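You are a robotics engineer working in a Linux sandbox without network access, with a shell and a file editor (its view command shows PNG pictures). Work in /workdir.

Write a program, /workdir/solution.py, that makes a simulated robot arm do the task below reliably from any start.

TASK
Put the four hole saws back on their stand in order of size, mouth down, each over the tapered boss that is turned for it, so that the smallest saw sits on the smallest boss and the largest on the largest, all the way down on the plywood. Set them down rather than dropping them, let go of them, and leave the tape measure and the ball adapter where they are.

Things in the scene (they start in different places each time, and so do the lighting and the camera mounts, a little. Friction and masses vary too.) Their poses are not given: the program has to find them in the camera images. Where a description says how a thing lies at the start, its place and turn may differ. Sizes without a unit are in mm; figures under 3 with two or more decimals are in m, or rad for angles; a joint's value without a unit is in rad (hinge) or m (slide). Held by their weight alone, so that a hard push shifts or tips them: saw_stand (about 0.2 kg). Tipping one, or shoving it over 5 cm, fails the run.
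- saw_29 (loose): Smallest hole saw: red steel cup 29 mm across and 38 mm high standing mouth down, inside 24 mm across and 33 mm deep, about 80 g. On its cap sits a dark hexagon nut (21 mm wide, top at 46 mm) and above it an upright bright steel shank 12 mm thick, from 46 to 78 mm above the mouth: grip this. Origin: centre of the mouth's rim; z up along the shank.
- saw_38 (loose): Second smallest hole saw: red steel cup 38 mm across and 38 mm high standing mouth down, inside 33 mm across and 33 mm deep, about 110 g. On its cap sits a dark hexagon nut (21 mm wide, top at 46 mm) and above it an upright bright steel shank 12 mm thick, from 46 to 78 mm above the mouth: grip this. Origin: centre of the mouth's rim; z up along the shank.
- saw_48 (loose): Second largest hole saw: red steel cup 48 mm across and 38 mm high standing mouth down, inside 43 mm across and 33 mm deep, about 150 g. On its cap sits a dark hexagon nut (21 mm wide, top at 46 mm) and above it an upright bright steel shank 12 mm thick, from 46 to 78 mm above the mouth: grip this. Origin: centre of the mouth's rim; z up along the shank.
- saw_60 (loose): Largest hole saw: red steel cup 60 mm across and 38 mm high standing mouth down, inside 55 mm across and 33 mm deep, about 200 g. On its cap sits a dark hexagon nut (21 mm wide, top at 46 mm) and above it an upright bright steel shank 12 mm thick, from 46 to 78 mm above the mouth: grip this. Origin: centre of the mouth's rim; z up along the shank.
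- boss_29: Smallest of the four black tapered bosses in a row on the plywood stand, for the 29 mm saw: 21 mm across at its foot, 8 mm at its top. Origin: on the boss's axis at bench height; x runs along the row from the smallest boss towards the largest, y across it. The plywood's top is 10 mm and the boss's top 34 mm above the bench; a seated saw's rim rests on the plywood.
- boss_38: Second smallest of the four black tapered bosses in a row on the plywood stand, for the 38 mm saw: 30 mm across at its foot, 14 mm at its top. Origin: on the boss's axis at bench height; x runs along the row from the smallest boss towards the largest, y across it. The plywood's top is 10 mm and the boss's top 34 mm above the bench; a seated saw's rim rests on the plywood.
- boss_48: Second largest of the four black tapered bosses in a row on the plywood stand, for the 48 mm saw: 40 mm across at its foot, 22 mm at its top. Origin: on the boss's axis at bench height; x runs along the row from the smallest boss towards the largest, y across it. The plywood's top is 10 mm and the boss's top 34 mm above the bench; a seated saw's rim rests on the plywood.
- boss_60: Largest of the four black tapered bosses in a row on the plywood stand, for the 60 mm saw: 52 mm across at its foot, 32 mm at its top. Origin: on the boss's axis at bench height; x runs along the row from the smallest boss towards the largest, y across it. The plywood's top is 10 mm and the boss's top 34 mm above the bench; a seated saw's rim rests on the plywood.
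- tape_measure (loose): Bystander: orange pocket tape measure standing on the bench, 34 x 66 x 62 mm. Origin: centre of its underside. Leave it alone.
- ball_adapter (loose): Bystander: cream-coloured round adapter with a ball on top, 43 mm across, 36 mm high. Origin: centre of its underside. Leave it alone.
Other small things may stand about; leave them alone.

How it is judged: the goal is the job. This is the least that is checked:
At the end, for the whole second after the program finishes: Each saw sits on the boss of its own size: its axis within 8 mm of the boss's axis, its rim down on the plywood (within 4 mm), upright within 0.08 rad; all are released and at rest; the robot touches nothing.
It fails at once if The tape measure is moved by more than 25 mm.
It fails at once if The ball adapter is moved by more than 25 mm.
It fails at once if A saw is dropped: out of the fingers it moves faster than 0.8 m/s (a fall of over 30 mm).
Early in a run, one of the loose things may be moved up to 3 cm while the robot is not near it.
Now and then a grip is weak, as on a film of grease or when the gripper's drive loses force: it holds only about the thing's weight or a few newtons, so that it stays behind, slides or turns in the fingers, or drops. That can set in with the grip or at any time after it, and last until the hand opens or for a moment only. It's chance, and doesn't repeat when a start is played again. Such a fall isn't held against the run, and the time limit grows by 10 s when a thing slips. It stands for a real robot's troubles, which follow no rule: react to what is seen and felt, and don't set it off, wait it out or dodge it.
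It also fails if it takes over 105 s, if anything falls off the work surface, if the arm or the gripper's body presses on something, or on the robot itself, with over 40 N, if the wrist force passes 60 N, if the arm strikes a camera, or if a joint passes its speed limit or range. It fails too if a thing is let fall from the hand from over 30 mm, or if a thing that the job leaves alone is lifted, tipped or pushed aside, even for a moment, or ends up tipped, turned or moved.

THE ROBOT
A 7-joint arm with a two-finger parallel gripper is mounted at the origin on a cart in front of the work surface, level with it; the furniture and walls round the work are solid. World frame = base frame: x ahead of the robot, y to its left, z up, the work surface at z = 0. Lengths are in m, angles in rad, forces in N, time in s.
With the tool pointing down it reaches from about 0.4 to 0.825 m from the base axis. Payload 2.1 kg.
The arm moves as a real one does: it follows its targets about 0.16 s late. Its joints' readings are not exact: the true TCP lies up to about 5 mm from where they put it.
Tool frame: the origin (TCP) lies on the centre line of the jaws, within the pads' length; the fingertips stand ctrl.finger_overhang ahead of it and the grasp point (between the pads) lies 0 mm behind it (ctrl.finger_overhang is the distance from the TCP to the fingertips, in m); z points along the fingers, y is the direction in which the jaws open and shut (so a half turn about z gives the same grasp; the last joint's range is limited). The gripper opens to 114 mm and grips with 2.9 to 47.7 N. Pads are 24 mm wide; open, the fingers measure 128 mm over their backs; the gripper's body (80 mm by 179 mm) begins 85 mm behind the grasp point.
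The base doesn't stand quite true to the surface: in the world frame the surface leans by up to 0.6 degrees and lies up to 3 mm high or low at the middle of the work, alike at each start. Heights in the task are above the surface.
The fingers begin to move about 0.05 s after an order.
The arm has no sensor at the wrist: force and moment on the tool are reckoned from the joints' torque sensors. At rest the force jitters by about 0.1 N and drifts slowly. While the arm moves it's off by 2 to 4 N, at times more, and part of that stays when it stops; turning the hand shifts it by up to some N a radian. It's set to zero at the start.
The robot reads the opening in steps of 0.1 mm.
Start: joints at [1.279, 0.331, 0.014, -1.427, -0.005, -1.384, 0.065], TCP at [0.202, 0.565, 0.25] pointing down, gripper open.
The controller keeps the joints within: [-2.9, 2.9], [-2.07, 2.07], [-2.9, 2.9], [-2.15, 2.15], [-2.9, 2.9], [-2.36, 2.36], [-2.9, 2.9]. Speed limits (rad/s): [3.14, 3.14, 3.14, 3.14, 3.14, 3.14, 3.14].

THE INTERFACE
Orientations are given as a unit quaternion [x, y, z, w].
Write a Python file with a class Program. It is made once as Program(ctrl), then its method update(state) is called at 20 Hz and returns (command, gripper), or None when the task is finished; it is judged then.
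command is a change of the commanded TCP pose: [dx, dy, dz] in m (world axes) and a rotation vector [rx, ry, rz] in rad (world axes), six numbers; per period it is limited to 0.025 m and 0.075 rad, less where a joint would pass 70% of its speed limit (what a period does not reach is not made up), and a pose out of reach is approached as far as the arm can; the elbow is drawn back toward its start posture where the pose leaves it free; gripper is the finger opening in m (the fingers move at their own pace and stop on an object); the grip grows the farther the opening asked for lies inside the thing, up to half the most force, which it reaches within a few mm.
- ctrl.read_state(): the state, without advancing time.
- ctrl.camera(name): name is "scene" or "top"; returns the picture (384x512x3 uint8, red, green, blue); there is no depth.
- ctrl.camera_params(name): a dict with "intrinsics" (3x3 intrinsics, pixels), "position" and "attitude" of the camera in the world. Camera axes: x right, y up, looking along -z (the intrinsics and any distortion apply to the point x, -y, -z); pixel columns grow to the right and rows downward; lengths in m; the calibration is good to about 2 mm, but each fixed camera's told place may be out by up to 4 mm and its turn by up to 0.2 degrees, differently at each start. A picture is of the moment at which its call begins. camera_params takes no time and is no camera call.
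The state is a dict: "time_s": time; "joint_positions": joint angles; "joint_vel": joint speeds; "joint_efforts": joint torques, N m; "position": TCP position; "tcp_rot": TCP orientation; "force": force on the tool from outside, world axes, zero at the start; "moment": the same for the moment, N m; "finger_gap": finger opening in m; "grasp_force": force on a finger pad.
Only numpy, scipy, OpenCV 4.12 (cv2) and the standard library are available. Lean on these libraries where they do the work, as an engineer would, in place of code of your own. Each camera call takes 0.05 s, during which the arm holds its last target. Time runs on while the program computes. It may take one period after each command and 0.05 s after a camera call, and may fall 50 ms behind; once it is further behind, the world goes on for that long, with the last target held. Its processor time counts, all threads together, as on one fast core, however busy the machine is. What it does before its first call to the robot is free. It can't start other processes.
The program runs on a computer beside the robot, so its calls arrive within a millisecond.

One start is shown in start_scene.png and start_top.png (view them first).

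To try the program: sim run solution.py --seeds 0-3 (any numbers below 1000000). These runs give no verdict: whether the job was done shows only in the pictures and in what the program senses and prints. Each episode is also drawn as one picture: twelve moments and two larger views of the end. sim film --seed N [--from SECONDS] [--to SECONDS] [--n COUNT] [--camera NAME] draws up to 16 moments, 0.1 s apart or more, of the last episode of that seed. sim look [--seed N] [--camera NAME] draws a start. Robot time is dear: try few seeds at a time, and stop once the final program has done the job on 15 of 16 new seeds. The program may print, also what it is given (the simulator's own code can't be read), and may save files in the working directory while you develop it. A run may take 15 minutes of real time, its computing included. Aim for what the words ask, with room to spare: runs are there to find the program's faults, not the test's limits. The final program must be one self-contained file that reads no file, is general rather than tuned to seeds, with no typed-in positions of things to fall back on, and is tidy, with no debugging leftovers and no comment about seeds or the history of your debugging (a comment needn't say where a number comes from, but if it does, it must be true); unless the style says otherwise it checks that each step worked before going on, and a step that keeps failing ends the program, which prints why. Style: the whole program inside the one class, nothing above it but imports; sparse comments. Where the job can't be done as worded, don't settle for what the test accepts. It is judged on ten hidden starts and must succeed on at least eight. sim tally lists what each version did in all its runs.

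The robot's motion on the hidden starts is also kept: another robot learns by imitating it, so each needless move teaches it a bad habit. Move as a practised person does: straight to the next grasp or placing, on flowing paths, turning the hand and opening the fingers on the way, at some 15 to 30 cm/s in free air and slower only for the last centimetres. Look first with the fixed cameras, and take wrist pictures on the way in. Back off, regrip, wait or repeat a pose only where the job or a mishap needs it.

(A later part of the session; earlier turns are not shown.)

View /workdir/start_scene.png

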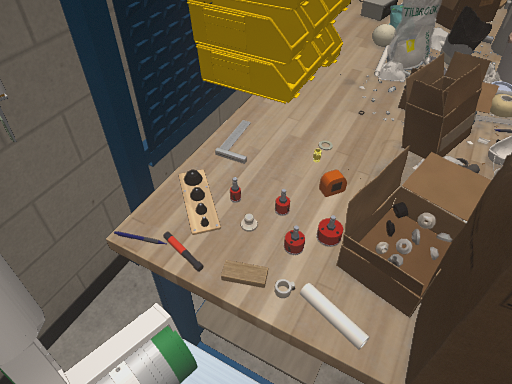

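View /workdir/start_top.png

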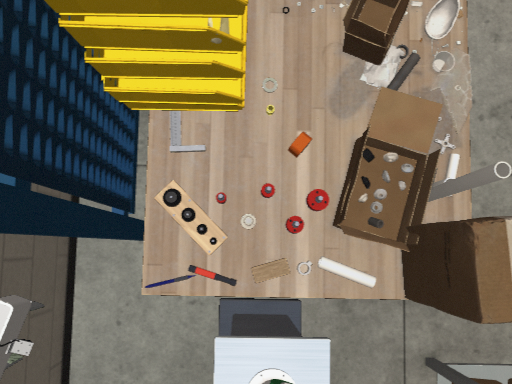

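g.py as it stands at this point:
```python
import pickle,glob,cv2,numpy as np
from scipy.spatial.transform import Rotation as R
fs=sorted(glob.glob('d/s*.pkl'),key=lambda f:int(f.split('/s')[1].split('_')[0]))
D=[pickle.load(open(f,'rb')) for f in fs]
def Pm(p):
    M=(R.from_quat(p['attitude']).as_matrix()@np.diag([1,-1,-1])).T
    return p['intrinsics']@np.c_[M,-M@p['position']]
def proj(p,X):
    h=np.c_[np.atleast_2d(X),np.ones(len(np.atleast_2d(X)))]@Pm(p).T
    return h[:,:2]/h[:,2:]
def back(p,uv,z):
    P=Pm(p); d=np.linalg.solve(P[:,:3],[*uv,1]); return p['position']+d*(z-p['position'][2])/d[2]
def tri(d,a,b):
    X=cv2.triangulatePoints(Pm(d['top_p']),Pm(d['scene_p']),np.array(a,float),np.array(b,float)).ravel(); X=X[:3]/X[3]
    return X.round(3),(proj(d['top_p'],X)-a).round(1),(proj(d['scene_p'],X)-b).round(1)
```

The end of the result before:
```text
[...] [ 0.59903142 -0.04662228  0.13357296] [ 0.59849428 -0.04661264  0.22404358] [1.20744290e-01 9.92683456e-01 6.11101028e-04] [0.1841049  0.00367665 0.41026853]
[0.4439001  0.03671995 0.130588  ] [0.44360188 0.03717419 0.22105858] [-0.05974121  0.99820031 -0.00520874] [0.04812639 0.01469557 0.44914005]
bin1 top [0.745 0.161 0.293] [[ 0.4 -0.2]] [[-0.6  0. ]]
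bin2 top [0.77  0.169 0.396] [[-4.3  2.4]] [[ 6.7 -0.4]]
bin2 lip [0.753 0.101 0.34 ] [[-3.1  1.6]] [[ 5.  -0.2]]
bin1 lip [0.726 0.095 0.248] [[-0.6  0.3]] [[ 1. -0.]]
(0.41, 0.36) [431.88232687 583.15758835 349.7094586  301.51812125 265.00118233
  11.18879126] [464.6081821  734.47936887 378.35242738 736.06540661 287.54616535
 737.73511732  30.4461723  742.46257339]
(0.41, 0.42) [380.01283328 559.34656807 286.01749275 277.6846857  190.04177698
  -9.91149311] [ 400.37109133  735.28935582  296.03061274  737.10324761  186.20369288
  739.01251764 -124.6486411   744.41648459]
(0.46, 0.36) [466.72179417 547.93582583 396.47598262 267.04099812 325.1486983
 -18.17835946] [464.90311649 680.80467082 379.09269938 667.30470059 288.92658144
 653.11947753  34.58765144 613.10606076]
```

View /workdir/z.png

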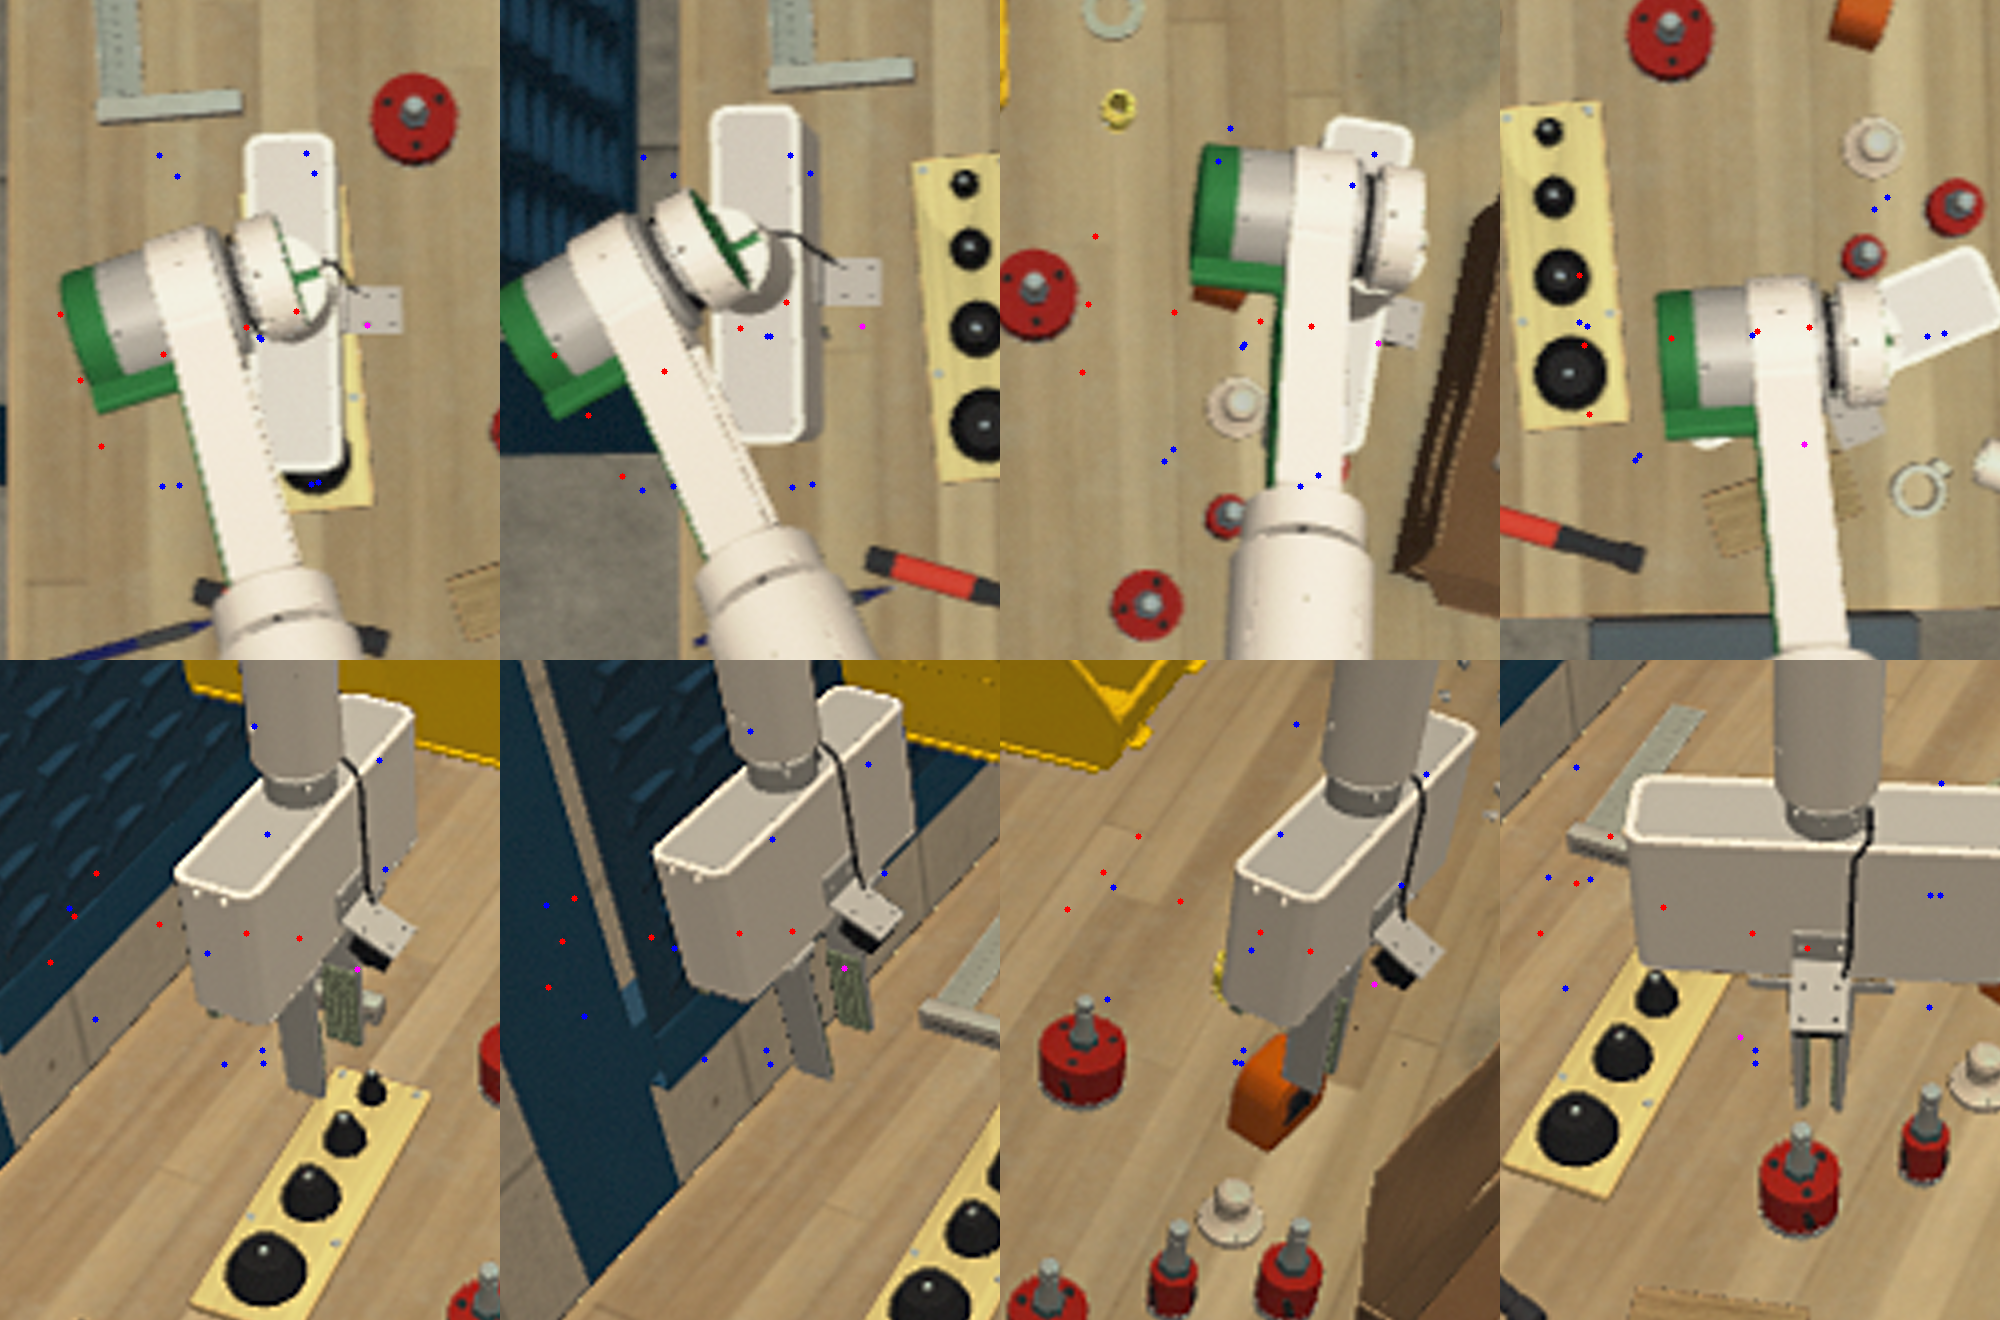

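```bash
cd /workdir; cat > fk.py <<'E'
from g import *
from scipy.optimize import least_squares
np.set_printoptions(precision=4,suppress=True)
log,pics,pt,ps=pickle.load(open('d/p2.pk','rb'))
Q=np.array([s['joint_positions'] for s,_ in log[::5]]);X=np.array([s['position'] for s,_ in log[::5]])
def fk(q,L):
    r=R.identity();p=np.array([0,0,L[0]]);out=[]
    for i,ax in enumerate('zyzyzyz'):
        r=r*R.from_euler(ax,q[i]*sg[i])
        out.append((p.copy(),r))
        if i in(1,3,5): p=p+r.apply([0,L[4+i//2],L[(i+1)//2]])
    return p,out
sg=[1,1,1,-1,1,-1,1]
o=least_squares(lambda L:np.concatenate([fk(q,L)[0]-x for q,x in zip(Q,X)]),[.3,.4,.4,.3,0,0,0]);L=o.x
print(L,abs(o.fun).max())
for i in (1,3,4,5):
    st,top,sc=pics[i];p,out=fk(st['joint_positions'],L);w,r=out[5]
    print(p,w,r.apply([0,1,0]),out[3][0])
ims=[]
for i in (1,3,5):
    st,top,sc=pics[i]
    ims.append(np.vstack([cv2.resize(top[150:300,90:300,::-1],None,fx=3,fy=3,interpolation=cv2.INTER_CUBIC),cv2.resize(sc[0:150,90:300,::-1],None,fx=3,fy=3,interpolation=cv2.INTER_CUBIC)]))
    for z in (.3,.33,.36): print(i,z,(proj(pt,st['position']+[0,0,z])-[90,150])*3,(proj(ps,st['position']+[0,0,z])-[90,0])*3+[0,450])
cv2.imwrite('z.png',np.hstack(ims))
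E
python3 fk.py
```

View /workdir/z.png

```text
[ 0.2136  0.475   0.4515  0.3292  0.0664 -0.0673 -0.0361] 6.766276428038509e-11
[0.5035 0.1484 0.1329] [0.4917 0.1828 0.4621] [-0.2879  0.9576 -0.0007] [0.0869 0.1313 0.6667]
[0.5033 0.2578 0.1324] [0.4842 0.2891 0.4615] [-0.4843  0.8749 -0.0018] [0.096  0.1515 0.6585]
[ 0.6045 -0.0819  0.1326] [ 0.6069 -0.0461  0.4618] [0.1207 0.9927 0.0006] [0.204  0.0705 0.642 ]
[ 0.433  -0.0026  0.1328] [0.4298 0.035  0.4618] [-0.0597  0.9982 -0.0052] [0.0343 0.0799 0.6853]
1 0.3 [[375.1087 122.4483]] [[361.1357 597.8863]]
1 0.33 [[371.4124 117.5128]] [[356.5598 549.2888]]
1 0.36 [[367.4565 112.2306]] [[351.6762 497.4236]]
3 0.3 [[200.3404 126.228 ]] [[210.8546 563.0506]]
3 0.33 [[190.7127 121.4208]] [[201.8315 515.6372]]
3 0.36 [[180.4086 116.2757]] [[192.2309 465.1889]]
5 0.3 [[619.4709 230.6968]] [[542.3243 716.6806]]
5 0.33 [[624.0934 229.428 ]] [[543.8391 665.2458]]
5 0.36 [[629.0426 228.0695]] [[545.4717 609.8143]]
```

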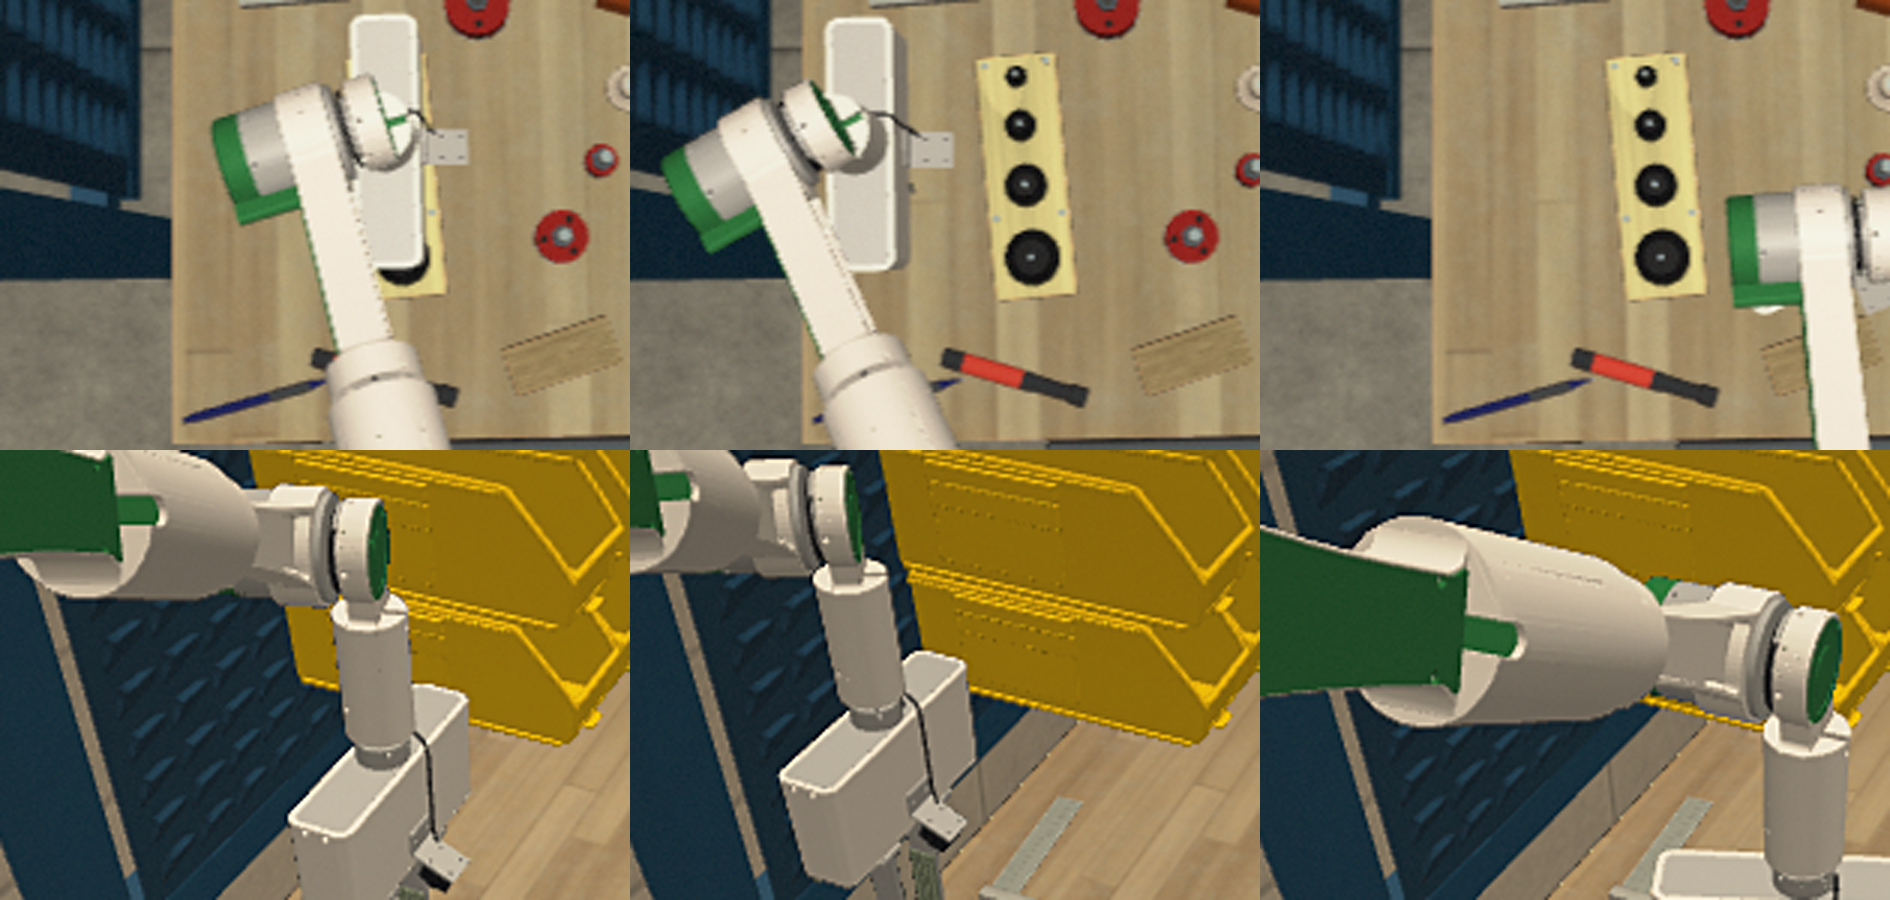

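```bash
cd /workdir; cat > per.py <<'E'
from g import *
import itertools,time
from scipy.optimize import least_squares
np.set_printoptions(precision=1,suppress=True,linewidth=200)
ANG=np.linspace(0,2*np.pi,24,endpoint=False); DIRS=np.c_[np.cos(ANG),np.sin(ANG)]
CUP=[.0145,.019,.024,.030]; FOOT=[.0105,.015,.02,.026]; TOP=[.004,.007,.011,.016]
def solid(*rings): return np.vstack([np.c_[DIRS*r,np.full(24,z)] for r,z in rings])
def pj(P,X):
    h=X@P[:,:3].T+P[:,3]; return h[...,:2]/h[...,2:]
def outside(P,X,px): return (px@DIRS.T-(pj(P,X)@DIRS.T).max(0)).max(1)
def cover(P,X,px): return np.clip(.5-outside(P,X,px)/1.3,0,1)
def red(im):
    r,g,b=cv2.split(im.astype(np.float32)); return np.clip((r-g-1.4*np.maximum(g-b,0))/(r+g+b+10)/.33,0,1)
def dark(im):
    return im.max(2).astype(np.float32)
def fit(P,img,base,body,holes,isdark=False,ax=(0,1)):
    uv=pj(P,body+base);lo=np.floor(uv.min(0)-4).astype(int);hi=np.ceil(uv.max(0)+5).astype(int)
    px=np.mgrid[lo[0]:hi[0],lo[1]:hi[1]].reshape(2,-1).T
    dd=outside(P,body+base,px);px=px[dd<2.5];dd=dd[dd<2.5]
    o=img[px[:,1],px[:,0]]
    if isdark:
        a=np.percentile(o[dd<0],40);b=np.median(o[dd>1]);o=np.clip((b-o)/(b-a)*1.3-.15,0,1)
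    def m(x):
        c=base+[x[0]/1e3,x[1]/1e3,0];v=cover(P,body+c,px)
        for h in holes: v=v*(1-cover(P,h+c,px))
        return v
    s=least_squares(lambda x:m(x)-o,[0,0],loss='soft_l1',f_scale=.3,xtol=1e-2,ftol=1e-3,x_scale=1.)
    v=m(s.x)
    return base+[*(s.x/1e3),0],(np.maximum(v-o-.3,0).sum()/v.sum(),np.maximum(o-v-.3,0).sum()/v.sum())
def rect(P,img,z):
    H=P@np.array([[.002,0,.25],[0,.002,-.3],[0,0,z],[0,0,1]])
    return cv2.warpPerspective(img,H,(300,340),flags=cv2.INTER_LINEAR|cv2.WARP_INVERSE_MAP)
rr=np.hypot(*np.mgrid[-20:21,-20:21])*.002
def mean(m): return m/m.sum()
A=[]
for d in D:
    t=time.time();Pt,Ps=Pm(d['top_p']),Pm(d['scene_p'])
    rt,rs=red(d['top']),red(d['scene']);plan=rect(Pt,rt,.036);out=[];row=[]
    for k in range(4):
        K=mean((rr>max(.011,CUP[k]-.007))&(rr<CUP[k]))-mean((rr>CUP[k]+.002)&(rr<CUP[k]+.006))-.5*mean(rr<.006)
        sc=cv2.filter2D(plan,-1,K);_,v,_,l=cv2.minMaxLoc(sc);b=np.array([.25+.002*l[0],-.3+.002*l[1],0])
        cv2.circle(sc,l,8,0,-1)
        body=solid((CUP[k],.003),(CUP[k],.038));holes=[solid((.011,.038),(.011,.046)),solid((.006,.046),(.006,.078))]
        a,qa=fit(Pt,rt,b,body,holes);c,qc=fit(Ps,rs,a,body,holes)
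        print(' saw',k,'%.2f %.2f'%(v,sc.max()),a[:2]*1e3,(a-b)[:2]*1e3,(c-a)[:2]*1e3,np.array([qa,qc]).ravel()*100);row.append((a,c))
    dt,ds=dark(d['top']),dark(d['scene']);plan=np.log(rect(Pt,dt,.012)+10)
    for k in range(4):
        K=mean((rr>FOOT[k]+.002)&(rr<FOOT[k]+.006))-mean((rr>FOOT[k]-.006)&(rr<FOOT[k]-.001))
        sc=cv2.filter2D(plan,-1,K);_,v,_,l=cv2.minMaxLoc(sc);b=np.array([.25+.002*l[0],-.3+.002*l[1],0]);cv2.circle(sc,l,8,0,-1)
        body=solid((FOOT[k],.010),(TOP[k],.034))
        a,qa=fit(Pt,dt,b,body,[],True);c,qc=fit(Ps,ds,a,body,[],True);row.append((a,c))
        print(' boss',k,'%.2f %.2f'%(v,sc.max()),a[:2]*1e3,(a-b)[:2]*1e3,(c-a)[:2]*1e3,np.array([qa,qc]).ravel()*100)
    row=np.array(row);print(np.linalg.norm(np.diff(row[4:],axis=0),axis=2).T.ravel()*1e3,time.time()-t);A.append(row)
np.save('d/A.npy',A)
E
python3 per.py
```

```text
 saw 0 0.69 0.47 [508.7 -25.8] [ 0.7 -1.8] [ 5.9 -3.3] [6.9 8.8 8.6 1.5]
 saw 1 0.79 0.43 [ 531.3 -106.9] [ 1.3 -0.9] [ 6.  -4.5] [6.8 4.7 8.6 2.6]
 saw 2 0.85 0.44 [439.7  12.9] [-0.3 -1.1] [ 6.4 -3.9] [3.8 2.9 7.2 1.8]
 saw 3 0.87 0.22 [653.9  85.4] [ 1.9 -0.6] [ 6.1 -3.7] [5.3 1.7 5.6 1. ]
 boss 0 1.40 1.23 [589.9 169.9] [-0.1 -0.1] [ 4.2 -4. ] [1.3 0.  2.6 1.6]
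 boss 1 1.60 1.05 [544.6 166.7] [0.6 0.7] [ 3.5 -4.8] [1.4 0.  1.5 0.2]
 boss 2 1.53 0.76 [489.7 162.4] [-0.3  0.4] [ 4.2 -4.5] [0.8 0.  1.  0. ]
 boss 3 1.56 0.56 [423.8 157.4] [-0.2 -0.6] [ 4.5 -4.3] [0.7 0.  1.2 0. ]
[45.4 55.1 66.1 46.2 54.4 65.7] 0.18677616119384766
 saw 0 0.67 0.44 [628.7  -8.3] [ 2.7 -0.3] [2.  5.7] [ 3.8 10.4  8.7  0.6]
 saw 1 0.85 0.39 [435.4 -79.7] [-0.6 -1.7] [3.2 5. ] [1.7 7.6 6.8 3.1]
 saw 2 0.86 0.38 [634.3  96.1] [2.3 0.1] [2.7 5.1] [1.7 3.1 5.9 1.8]
 saw 3 0.83 0.28 [574.2 -99.7] [ 0.2 -1.7] [2.6 4.5] [2.2 2.2 5.  1.6]
 boss 0 1.38 1.02 [455.1 142.2] [-0.9  0.2] [0.8 3.4] [4.3 0.  2.9 0. ]
 boss 1 1.49 0.82 [482.9 178.2] [-1.1  0.2] [0.2 3.6] [2.3 0.  1.4 0.1]
 boss 2 1.42 0.67 [516.4 222.1] [0.4 0.1] [0.2 3.4] [1.1 0.  1.1 1. ]
 boss 3 1.50 0.52 [556.5 274.7] [0.5 0.7] [0.3 3.2] [0.7 0.  0.3 1.1]
[45.5 55.2 66.1 45.4 55.  66. ] 0.1796867847442627
 saw 0 0.57 0.46 [697.8  42.2] [ 3.8 -1.8] [-2.6  0.7] [ 4.1  6.7 13.8  0.2]
 saw 1 0.83 0.40 [602.9   4.7] [ 0.9 -1.3] [-1.3 -0.1] [ 3.2  6.6 11.8  1.3]
 saw 2 0.89 0.35 [448.3 -19.9] [0.3 0.1] [-1.5  0. ] [ 2.1  3.4 11.4  1.5]
 saw 3 0.89 0.25 [520.4  28.9] [ 0.4 -1.1] [-1.5  0.2] [1.1 2.3 9.4 1. ]
 boss 0 1.40 1.18 [587.6 285.3] [-0.4 -0.7] [-2.1  0.6] [3.9 0.  1.7 0.9]
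 boss 1 1.57 1.05 [547.6 263.3] [-0.4 -0.7] [-3.1  0.1] [1.5 0.  0.3 7.6]
 boss 2 1.50 0.74 [499.4 236.5] [-0.6  0.5] [-3.2  0.2] [0.9 0.  0.9 3.8]
 boss 3 1.54 0.55 [441.2 204.6] [-0.8  0.6] [-2.8  0.3] [0.9 0.  0.6 1.3]
[45.6 55.2 66.3 46.7 55.3 65.9] 0.20621228218078613
 saw 0 0.76 0.43 [531.5  31.5] [ 1.5 -0.5] [-3.7  4.4] [ 4.4 18.6  5.8  1.4]
 saw 1 0.82 0.44 [579.2 -89.1] [ 1.2 -1.1] [-3.7  4. ] [4.2 5.2 6.9 2.9]
 saw 2 0.86 0.37 [633.6  32.5] [1.6 0.5] [-4.  4.] [2.8 3.  6.2 2. ]
 saw 3 0.88 0.29 [453.8 -15.6] [-0.2  0.4] [-3.5  4. ] [1.1 2.2 4.4 1.7]
 boss 0 1.43 1.17 [551.3 303.6] [-0.7 -0.4] [-5.6  2. ] [2.9 0.  5.  0.2]
 boss 1 1.65 1.08 [525.6 265.6] [-0.4 -0.4] [-5.5  2.7] [1.6 0.  1.7 0.4]
 boss 2 1.53 0.74 [494.9 219.9] [ 0.9 -0.1] [-5.4  2.2] [1.  0.  1.6 0. ]
 boss 3 1.58 0.61 [457.8 164.7] [-0.2 -1.3] [-5.1  2.6] [0.9 0.  1.2 0.2]
[45.9 55.1 66.5 45.2 55.4 66.1] 0.2464451789855957
 saw 0 0.71 0.42 [544.2  78. ] [2.2 0. ] [2.  1.5] [ 4.5 14.7  6.3  1.1]
 saw 1 0.75 0.41 [600.6 -89.4] [ 0.6 -1.4] [3.7 1.3] [4.5 5.8 6.8 2.5]
 saw 2 0.86 0.40 [465.5 -20. ] [1.5 0. ] [2.4 1.1] [1.9 3.4 6.1 2. ]
 saw 3 0.84 0.26 [630.3   5.6] [ 2.3 -0.4] [2.1 1.7] [1.9 2.  5.1 1.7]
 boss 0 1.30 0.93 [540.2 251. ] [ 0.2 -1. ] [-1.   1.1] [2.  0.  3.6 0. ]
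 boss 1 1.48 0.78 [566.7 213.9] [ 0.7 -0.1] [-0.9  1.4] [1.7 0.  1.5 0.1]
 boss 2 1.40 0.59 [599.1 169.2] [-0.9 -0.8] [-1.   1.3] [1.4 0.  0.6 0.1]
 boss 3 1.40 0.52 [637.4 115.6] [-0.6 -0.4] [-0.4  1.6] [0.9 0.  0.8 0. ]
[45.6 55.2 65.9 45.4 55.2 66. ] 0.2118210792541504
 saw 0 0.67 0.46 [ 510.  -124.5] [ 0.  -2.5] [ 3.2 -2.3] [ 4.9 11.4  7.7  2.4]
 saw 1 0.84 0.41 [540.4  42.8] [0.4 0.8] [ 2.7 -2.5] [1.  7.9 6.7 2.7]
 saw 2 0.87 0.37 [555.  -75.9] [ 1.  -1.9] [ 2.7 -3.1] [2.1 3.6 6.6 2.1]
 saw 3 0.87 0.30 [647.2 120.2] [1.2 0.2] [ 1.8 -2.5] [1.7 2.5 4.9 1.2]
 boss 0 1.33 1.07 [564.2 265.4] [ 0.2 -0.6] [ 0.  -2.6] [1.8 0.  2.  1.7]
 boss 1 1.57 0.92 [536.3 229.6] [ 0.3 -0.4] [-0.6 -3.1] [1.6 0.  0.9 4.2]
 boss 2 1.45 0.59 [502.4 186.3] [0.4 0.3] [-0.6 -3.5] [1.  0.  1.  1.3]
 boss 3 1.49 0.52 [461.5 134.3] [-0.5  0.3] [-0.  -3.2] [0.5 0.  0.4 0.2]
[45.5 55.  66.1 46.2 55.2 65.6] 0.21158480644226074
 saw 0 0.77 0.43 [426.4  41.4] [ 0.4 -0.6] [3.7 2.2] [ 0.3 23.8  7.3  1.3]
 saw 1 0.80 0.42 [595.1 -94.5] [ 1.1 -0.5] [2.2 0.3] [3.1 7.  7.  2.1]
 saw 2 0.86 0.40 [642.9 125.8] [ 0.9 -0.2] [3.4 1. ] [2.2 3.5 6.6 1.2]
 saw 3 0.88 0.29 [541.7 -28.4] [ 1.7 -0.4] [1.8 0.8] [1.2 2.4 5.5 1.5]
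 boss 0 1.44 1.07 [459.6 276.4] [-0.4  0.4] [2.  0.6] [2.9 0.  1.6 0.8]
 boss 1 1.56 0.90 [470.9 232. ] [ 0.9 -0. ] [1.8 1.1] [1.3 0.  0.9 0. ]
 boss 2 1.46 0.69 [484.4 178.6] [0.4 0.6] [1.4 0.7] [0.7 0.  0.7 0.3]
 boss 3 1.52 0.53 [500.6 114.5] [0.6 0.5] [1.5 0.8] [0.7 0.  0.5 0.2]
[45.9 55.  66.1 45.3 55.4 65.9] 0.21259140968322754
 saw 0 0.64 0.34 [505.4  -4.6] [ 1.4 -0.6] [7.7 6.9] [ 4.5  8.5 13.2  2.1]
 saw 1 0.64 0.36 [704.2  61.7] [ 2.2 -0.3] [9.3 6.9] [ 9.7  1.3 14.3  0.9]
 saw 2 0.73 0.39 [ 657.1 -145.6] [ 1.1 -1.6] [4.8 3.7] [ 6.3  1.6 46.2  0.2]
 saw 3 0.80 0.23 [532.4 -69.9] [0.4 0.1] [7.  5.8] [3.7 1.4 7.4 1.2]
 boss 0 0.94 0.73 [466.4 207.1] [ 0.4 -0.9] [5.5 6.5] [3.5 0.  3.2 0.1]
 boss 1 1.00 0.55 [508.6 190.1] [0.6 0.1] [5.5 6.2] [1.7 0.  1.1 0.4]
 boss 2 0.92 0.57 [559.6 169. ] [-0.4 -1. ] [5.9 6.5] [1.1 0.  0.9 0.1]
 boss 3 0.97 0.34 [620.9 144.2] [0.9 0.2] [5.6 6.1] [0.8 0.  0.5 0.8]
[45.5 55.1 66.2 45.6 55.4 66.1] 0.2644345760345459
 saw 0 0.61 0.45 [637.4  27.8] [ 3.4 -0.2] [4.2 1.1] [ 5.6  7.7 15.5  0.1]
 saw 1 0.82 0.42 [ 465.6 -106.8] [-0.4 -0.8] [6.7 0.1] [ 3.3  6.8 10.1  2.3]
 saw 2 0.87 0.42 [532.4  -0.7] [ 0.4 -0.7] [5.8 0.5] [ 2.5  3.6 12.6  0.8]
 saw 3 0.85 0.27 [ 527.9 -112.4] [ 1.9 -2.4] [ 3.6 -0.2] [ 2.   2.1 13.6  3.8]
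 boss 0 1.26 0.94 [613.3  93.7] [-0.7 -0.3] [ 3.5 -0.8] [6.4 0.  3.6 0. ]
 boss 1 1.50 0.83 [586.3 130.2] [0.3 0.2] [ 3.  -0.8] [3.5 0.  1.3 0.1]
 boss 2 1.44 0.72 [553.4 174.5] [-0.6  0.5] [ 3.4 -0.8] [1.6 0.  1.1 0.1]
 boss 3 1.48 0.55 [513.6 227.5] [-0.4 -0.5] [ 3.7 -0.6] [1.  0.  0.6 0. ]
[45.4 55.2 66.2 45.7 55.  66.1] 0.23760652542114258
 saw 0 0.70 0.48 [564.9   5.9] [ 0.9 -0.1] [-2.6  3.4] [ 4.7 12.2  6.7  1.3]
 saw 1 0.85 0.42 [435.2   3.2] [ 1.2 -0.8] [-2.8  2.8] [0.6 7.1 5.  2.9]
 saw 2 0.84 0.39 [638.5  39.9] [ 2.5 -0.1] [-3.   3.5] [2.4 3.2 9.6 1.7]
 saw 3 0.88 0.30 [502.3 -82.7] [ 0.3 -0.7] [-3.1  2.4] [1.7 1.8 4.6 1.5]
 boss 0 1.30 0.97 [601.4 126.7] [-0.6  0.7] [-5.5  2.1] [1.8 0.  2.9 0.4]
 boss 1 1.49 0.81 [576.6 165. ] [ 0.6 -1. ] [-5.5  2.2] [1.9 0.  2.3 0.1]
 boss 2 1.43 0.65 [546.8 211.6] [ 0.8 -0.4] [-5.4  2.1] [1.  0.  1.2 0.1]
 boss 3 1.46 0.53 [511.1 267.3] [-0.9 -0.7] [-4.7  2.6] [0.6 0.  0.7 0. ]
[45.7 55.3 66.2 45.7 55.1 66.2] 0.20816946029663086
 saw 0 0.55 0.54 [630.1  37.5] [ 2.1 -0.5] [4.5 3.1] [ 8.5  5.5 13.7  0. ]
 saw 1 0.80 0.40 [495.   59.9] [ 1.  -0.1] [5.2 2.4] [ 2.8  3.  10.8  1.3]
 saw 2 0.83 0.38 [567.6 124.9] [1.6 0.9] [4.6 2.9] [ 5.4  1.3 11.7  1. ]
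 saw 3 0.83 0.24 [493.7 -29.5] [-0.3 -1.5] [4.6 1.4] [3.4 1.3 8.1 0.9]
 boss 0 1.01 0.75 [520.2 320.3] [0.2 0.3] [3.6 2.9] [1.2 0.  1.1 0.7]
 boss 1 1.09 0.84 [509.7 275.8] [-0.3 -0.2] [3.4 2.9] [1.  0.  0.7 0.2]
 boss 2 1.01 0.54 [497.2 222.3] [-0.8  0.3] [2.7 2.1] [0.5 0.  1.2 0.2]
 boss 3 1.05 0.37 [481.8 157.9] [-0.2 -0.1] [2.8 2. ] [0.5 0.  0.5 0.2]
[45.8 54.9 66.2 45.9 55.8 66.3] 0.21814990043640137
 saw 0 0.75 0.45 [517.7  39.5] [ 1.7 -0.5] [3.3 2.3] [ 4.3 17.4  5.8  1.5]
 saw 1 0.79 0.40 [ 536.5 -104.1] [ 0.5 -2.1] [3.3 0.9] [3.3 5.7 5.7 2.9]
 saw 2 0.89 0.42 [439.8  54.3] [-0.2  0.3] [2.9 1.6] [1.3 4.1 5.9 2.1]
 saw 3 0.81 0.21 [710.2  21.1] [ 2.2 -0.9] [2.6 1.4] [3.  1.8 5.  1.6]
 boss 0 1.36 1.23 [586.9 263.9] [-1.1 -0.1] [ 0.6 -0. ] [4.9 0.  3.  1.7]
 boss 1 1.58 1.12 [548.9 238.8] [0.9 0.8] [0.7 0.3] [1.4 0.  2.6 4. ]
 boss 2 1.47 0.85 [502.9 208.5] [0.9 0.5] [1.  0.3] [0.9 0.  1.4 0.2]
 boss 3 1.58 0.56 [447.7 172.1] [-0.3  0.1] [1.3 0.5] [0.6 0.  1.  0. ]
[45.5 55.1 66.1 45.3 54.8 65.7] 0.19306731224060059
 saw 0 0.68 0.46 [611.   -0.3] [ 3.  -0.3] [ 0.8 -1.8] [ 4.5 11.8 25.9  0.2]
 saw 1 0.87 0.37 [454.1 -69. ] [ 0.1 -1. ] [ 1.1 -3.4] [2.3 7.5 6.5 3.4]
 saw 2 0.77 0.42 [ 624.8 -134.9] [ 2.8 -0.9] [ 1.8 -3.9] [ 2.9  4.1 40.4  1.6]
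 saw 3 0.78 0.25 [ 685.7 -137.8] [ 1.7 -1.8] [ 1.1 -1.9] [ 2.6  5.  44.8  4. ]
 boss 0 1.42 1.12 [500.7 294.2] [0.7 0.2] [-1.6 -4.4] [2.  0.  2.4 4.1]
 boss 1 1.58 0.93 [498.7 248.5] [0.7 0.5] [-2.2 -5. ] [1.6 0.  1.6 0.3]
 boss 2 1.52 0.65 [496.3 193.5] [ 0.3 -0.5] [-2.  -4.9] [1.2 0.  1.1 0.2]
 boss 3 1.55 0.56 [493.2 127.5] [-0.8 -0.5] [-1.8 -4.4] [0.7 0.  1.2 0. ]
[45.7 55.1 66.  46.3 55.1 65.5] 0.20939135551452637
 saw 0 0.58 0.45 [671.7  15.1] [ 3.7 -0.9] [4.5 1.4] [ 5.6  7.1 20.2  0.2]
 saw 1 0.75 0.41 [666.7  83.7] [ 0.7 -0.3] [5.7 0.6] [ 4.5  5.2 16.7  0.8]
 saw 2 0.87 0.39 [431.3 -70.5] [ 1.3 -0.5] [ 4.1 -0.5] [ 3.7  3.9 15.9  1.2]
 saw 3 0.87 0.25 [ 547.7 -106.8] [ 1.7 -0.8] [ 4.2 -0.4] [ 2.8  2.  10.9  0.7]
 boss 0 1.28 1.07 [590.6 163.4] [ 0.6 -0.6] [ 2.7 -0.1] [1.4 0.  0.9 0.2]
 boss 1 1.58 0.97 [550.3 184.4] [0.3 0.4] [ 3.1 -0.2] [1.4 0.  0.7 0.6]
 boss 2 1.44 0.68 [501.2 209.8] [ 1.2 -0.2] [ 3.  -0.4] [0.7 0.  0.4 0.3]
 boss 3 1.56 0.55 [442.4 240.1] [0.4 0.1] [3.3 0.1] [0.3 0.  0.4 0.4]
[45.5 55.2 66.2 45.1 55.1 66.2] 0.21111345291137695
 saw 0 0.66 0.47 [423.9  63.3] [-0.1 -0.7] [-2.7  0.4] [ 0.1 15.1  6.8  1.2]
 saw 1 0.81 0.38 [581.5  29.5] [ 1.5 -0.5] [-3.1 -0.7] [4.1 4.3 5.4 2.2]
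 saw 2 0.76 0.36 [ 698.8 -157.4] [ 0.8 -1.4] [-0.1 -1.2] [ 5.3  2.5 57.3  1.1]
 saw 3 0.85 0.30 [485.2 -25.5] [1.2 0.5] [-4.1 -0.8] [2.  1.6 4.8 1.5]
 boss 0 0.94 0.73 [497.1 282.7] [-0.9 -1.3] [-4.7 -1.2] [2.9 0.  3.7 0.1]
 boss 1 1.08 0.63 [518.1 242.2] [0.1 0.2] [-5.2 -1.4] [1.8 0.  1.9 0.3]
 boss 2 1.01 0.45 [543.3 193. ] [-0.7  1. ] [-5.4 -1.3] [1.  0.  1.4 0.2]
 boss 3 1.08 0.38 [573.4 134.1] [-0.6  0.1] [-5.6 -1.4] [0.6 0.  0.7 0.2]
[45.6 55.2 66.2 45.6 55.1 66.1] 0.19879961013793945
 saw 0 0.64 0.47 [522.8 -42.1] [ 0.8 -2.1] [-2.5 -2.3] [5.4 9.8 6.9 1.8]
 saw 1 0.81 0.38 [525.8  72. ] [-0.2 -0. ] [-1.5 -3.5] [2.8 4.7 5.  3.2]
 saw 2 0.80 0.41 [668.3  82. ] [ 2.3 -0. ] [-2.6 -3.8] [5.5 1.8 5.  1.6]
 saw 3 0.82 0.26 [ 621.  -127.6] [ 1.  -1.6] [-2.4 -3.7] [ 4.   1.6 28.   0.7]
 boss 0 0.86 0.70 [577.1 235.1] [-0.9 -0.9] [-4.1 -4.7] [3.9 0.  3.5 0. ]
 boss 1 1.00 0.61 [542.  206.3] [-0.   0.3] [-4.1 -4.8] [ 1.6  0.   2.3 11.8]
 boss 2 0.93 0.43 [499.  171.6] [ 1.  -0.4] [-3.7 -4.6] [0.9 0.  1.8 6.1]
 boss 3 0.97 0.33 [447.8 129.6] [-0.2 -0.4] [-3.6 -3.9] [0.7 0.  1.5 1.8]
[45.4 55.2 66.2 45.5 54.7 65.7] 0.19478249549865723
```

```bash
cd /workdir; cat > res.py <<'E'
exec(open('per.py').read().split('A=[]')[0])
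A=np.load('d/A.npy');rows=[]
for i in (2,4,8,9):
  for ci,n in enumerate(('top','scene')):
    P=Pm(D[i][n+'_p']);row=[]
    for k in (0,1,3):
        b=A[i,k,ci];body=solid((CUP[k],.003),(CUP[k],.038));holes=[solid((.011,.038),(.011,.046)),solid((.006,.046),(.006,.078))]
        c=pj(P,b+[0,0,.03]).round().astype(int);px=np.mgrid[c[0]-17:c[0]+17,c[1]-17:c[1]+17].reshape(2,-1).T
        v=cover(P,body+b,px)
        for h in holes:v*=1-cover(P,h+b,px)
        o=red(D[i][n])[px[:,1],px[:,0]];im=D[i][n][px[:,1],px[:,0],::-1]
        for t in(im,np.c_[v,o,o]*255): row.append(cv2.resize(t.reshape(34,34,3).transpose(1,0,2).astype(np.uint8),None,fx=6,fy=6,interpolation=0))
    rows.append(np.hstack(row))
cv2.imwrite('z.png',np.vstack(rows))
E
python3 res.py
```

View /workdir/z.png

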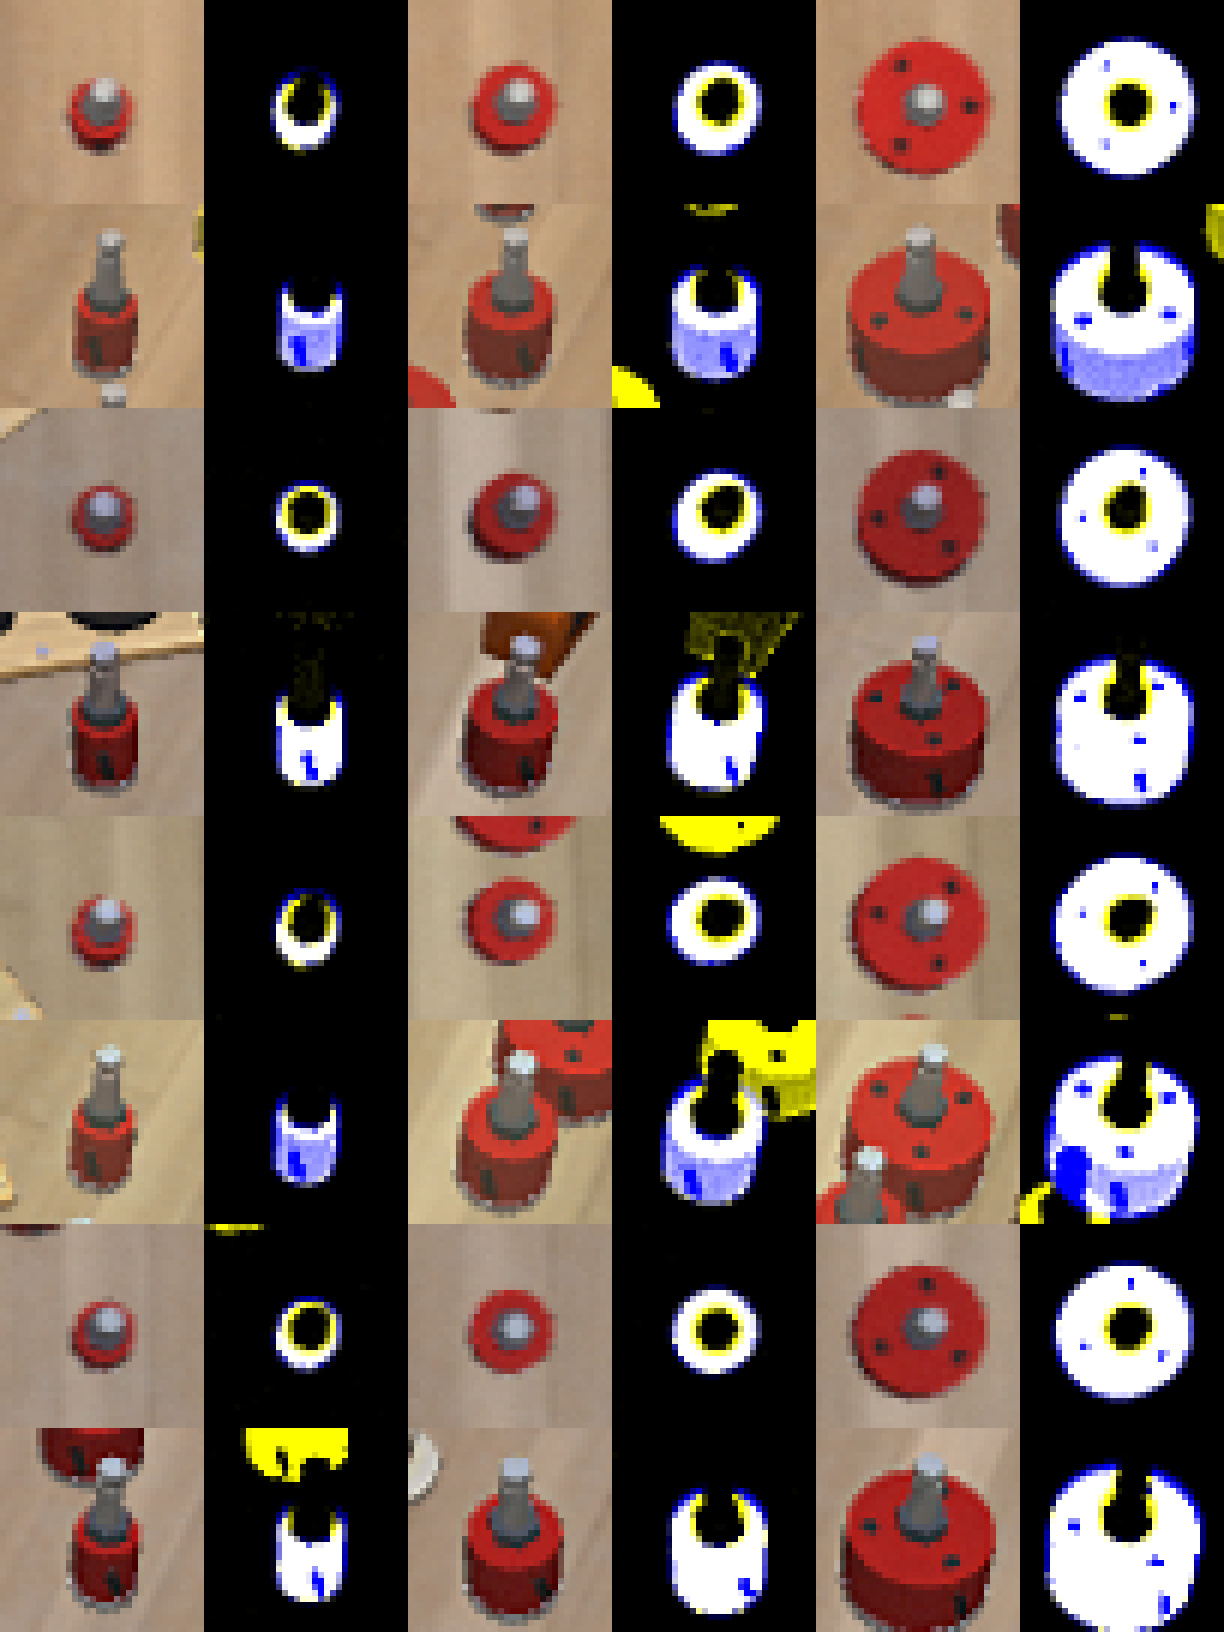

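```bash
cd /workdir; cat > tune.py <<'E'
exec(open('per.py').read().split('A=[]')[0])
A=np.load('d/A.npy')
for lo,hi,z0,shr,nut in [(0,.33,.003,0,.011),(.03,.22,.003,0,.0095),(.03,.22,.005,.0005,.0095),(.03,.22,.006,.0005,.009),(.05,.2,.005,.0005,.009),(.04,.26,.006,.0007,.009)]:
    def red(im):
        r,g,b=cv2.split(im.astype(np.float32)); return np.clip(((r-g-1.7*np.maximum(g-b,0))/(r+g+b+10)-lo)/(hi-lo),0,1)
    E=[];Q=[]
    for i,d in enumerate(D):
        Pt,Ps=Pm(d['top_p']),Pm(d['scene_p']);rt,rs=red(d['top']),red(d['scene'])
        for k in range(4):
            body=solid((CUP[k]-shr,z0),(CUP[k]-shr,.038));holes=[solid((nut,.038),(nut,.046)),solid((.0055,.046),(.0055,.078))]
            a,qa=fit(Pt,rt,A[i,k,0],body,holes);c,qc=fit(Ps,rs,A[i,k,1],body,holes)
            if qc[0]<.18:E.append([k,*((c-a)-(A[i,4:,1]-A[i,4:,0]).mean(0))[:2]*1e3,*a[:2]]);Q.append([*qa,*qc])
    E=np.array(E);print(lo,hi,z0,shr,nut,len(E),[E[E[:,0]==k,1:3].mean(0) for k in range(4)],E[:,1:3].std(0),np.mean(Q,0)*100,np.max(Q,0)*100)
E
python3 tune.py
```

```text
0 0.33 0.003 0 0.011 54 [array([2. , 1.3]), array([2.5, 0.6]), array([2. , 0.7]), array([1.5, 0.3])] [0.9 0.8] [3.9 5.6 8.6 1.7] [11.  23.8 16.9  3.9]
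0.03 0.22 0.003 0 0.0095 57 [array([1.7, 0.6]), array([1.3, 0.3]), array([1.2, 0.3]), array([0.9, 0.1])] [0.8 0.7] [3.4 1.5 7.7 0.6] [10.8  5.8 14.1  4.5]
0.03 0.22 0.005 0.0005 0.0095 58 [array([0.5, 0.1]), array([ 0.2, -0.1]), array([ 0.2, -0.1]), array([-0.1, -0.2])] [0.8 0.7] [1.4 1.8 5.1 0.7] [ 5.3  7.8 14.2  5.8]
0.03 0.22 0.006 0.0005 0.009 58 [array([-0.1, -0.2]), array([-0.3, -0.3]), array([-0.3, -0.3]), array([-0.6, -0.4])] [0.7 0.7] [1.3 0.7 4.9 0.5] [ 4.8  3.5 13.8  5.8]
0.05 0.2 0.005 0.0005 0.009 58 [array([0.4, 0. ]), array([ 0. , -0.1]), array([ 0.1, -0.2]), array([-0.2, -0.2])] [0.7 0.7] [1.7 0.8 5.5 0.5] [ 6.2  4.  15.   5.8]
0.04 0.26 0.006 0.0007 0.009 57 [array([-0.1, -0.2]), array([-0.3, -0.3]), array([-0.3, -0.3]), array([-0.6, -0.4])] [0.7 0.7] [1.3 0.4 5.6 0.4] [ 5.8  3.1 14.6  4.2]
```

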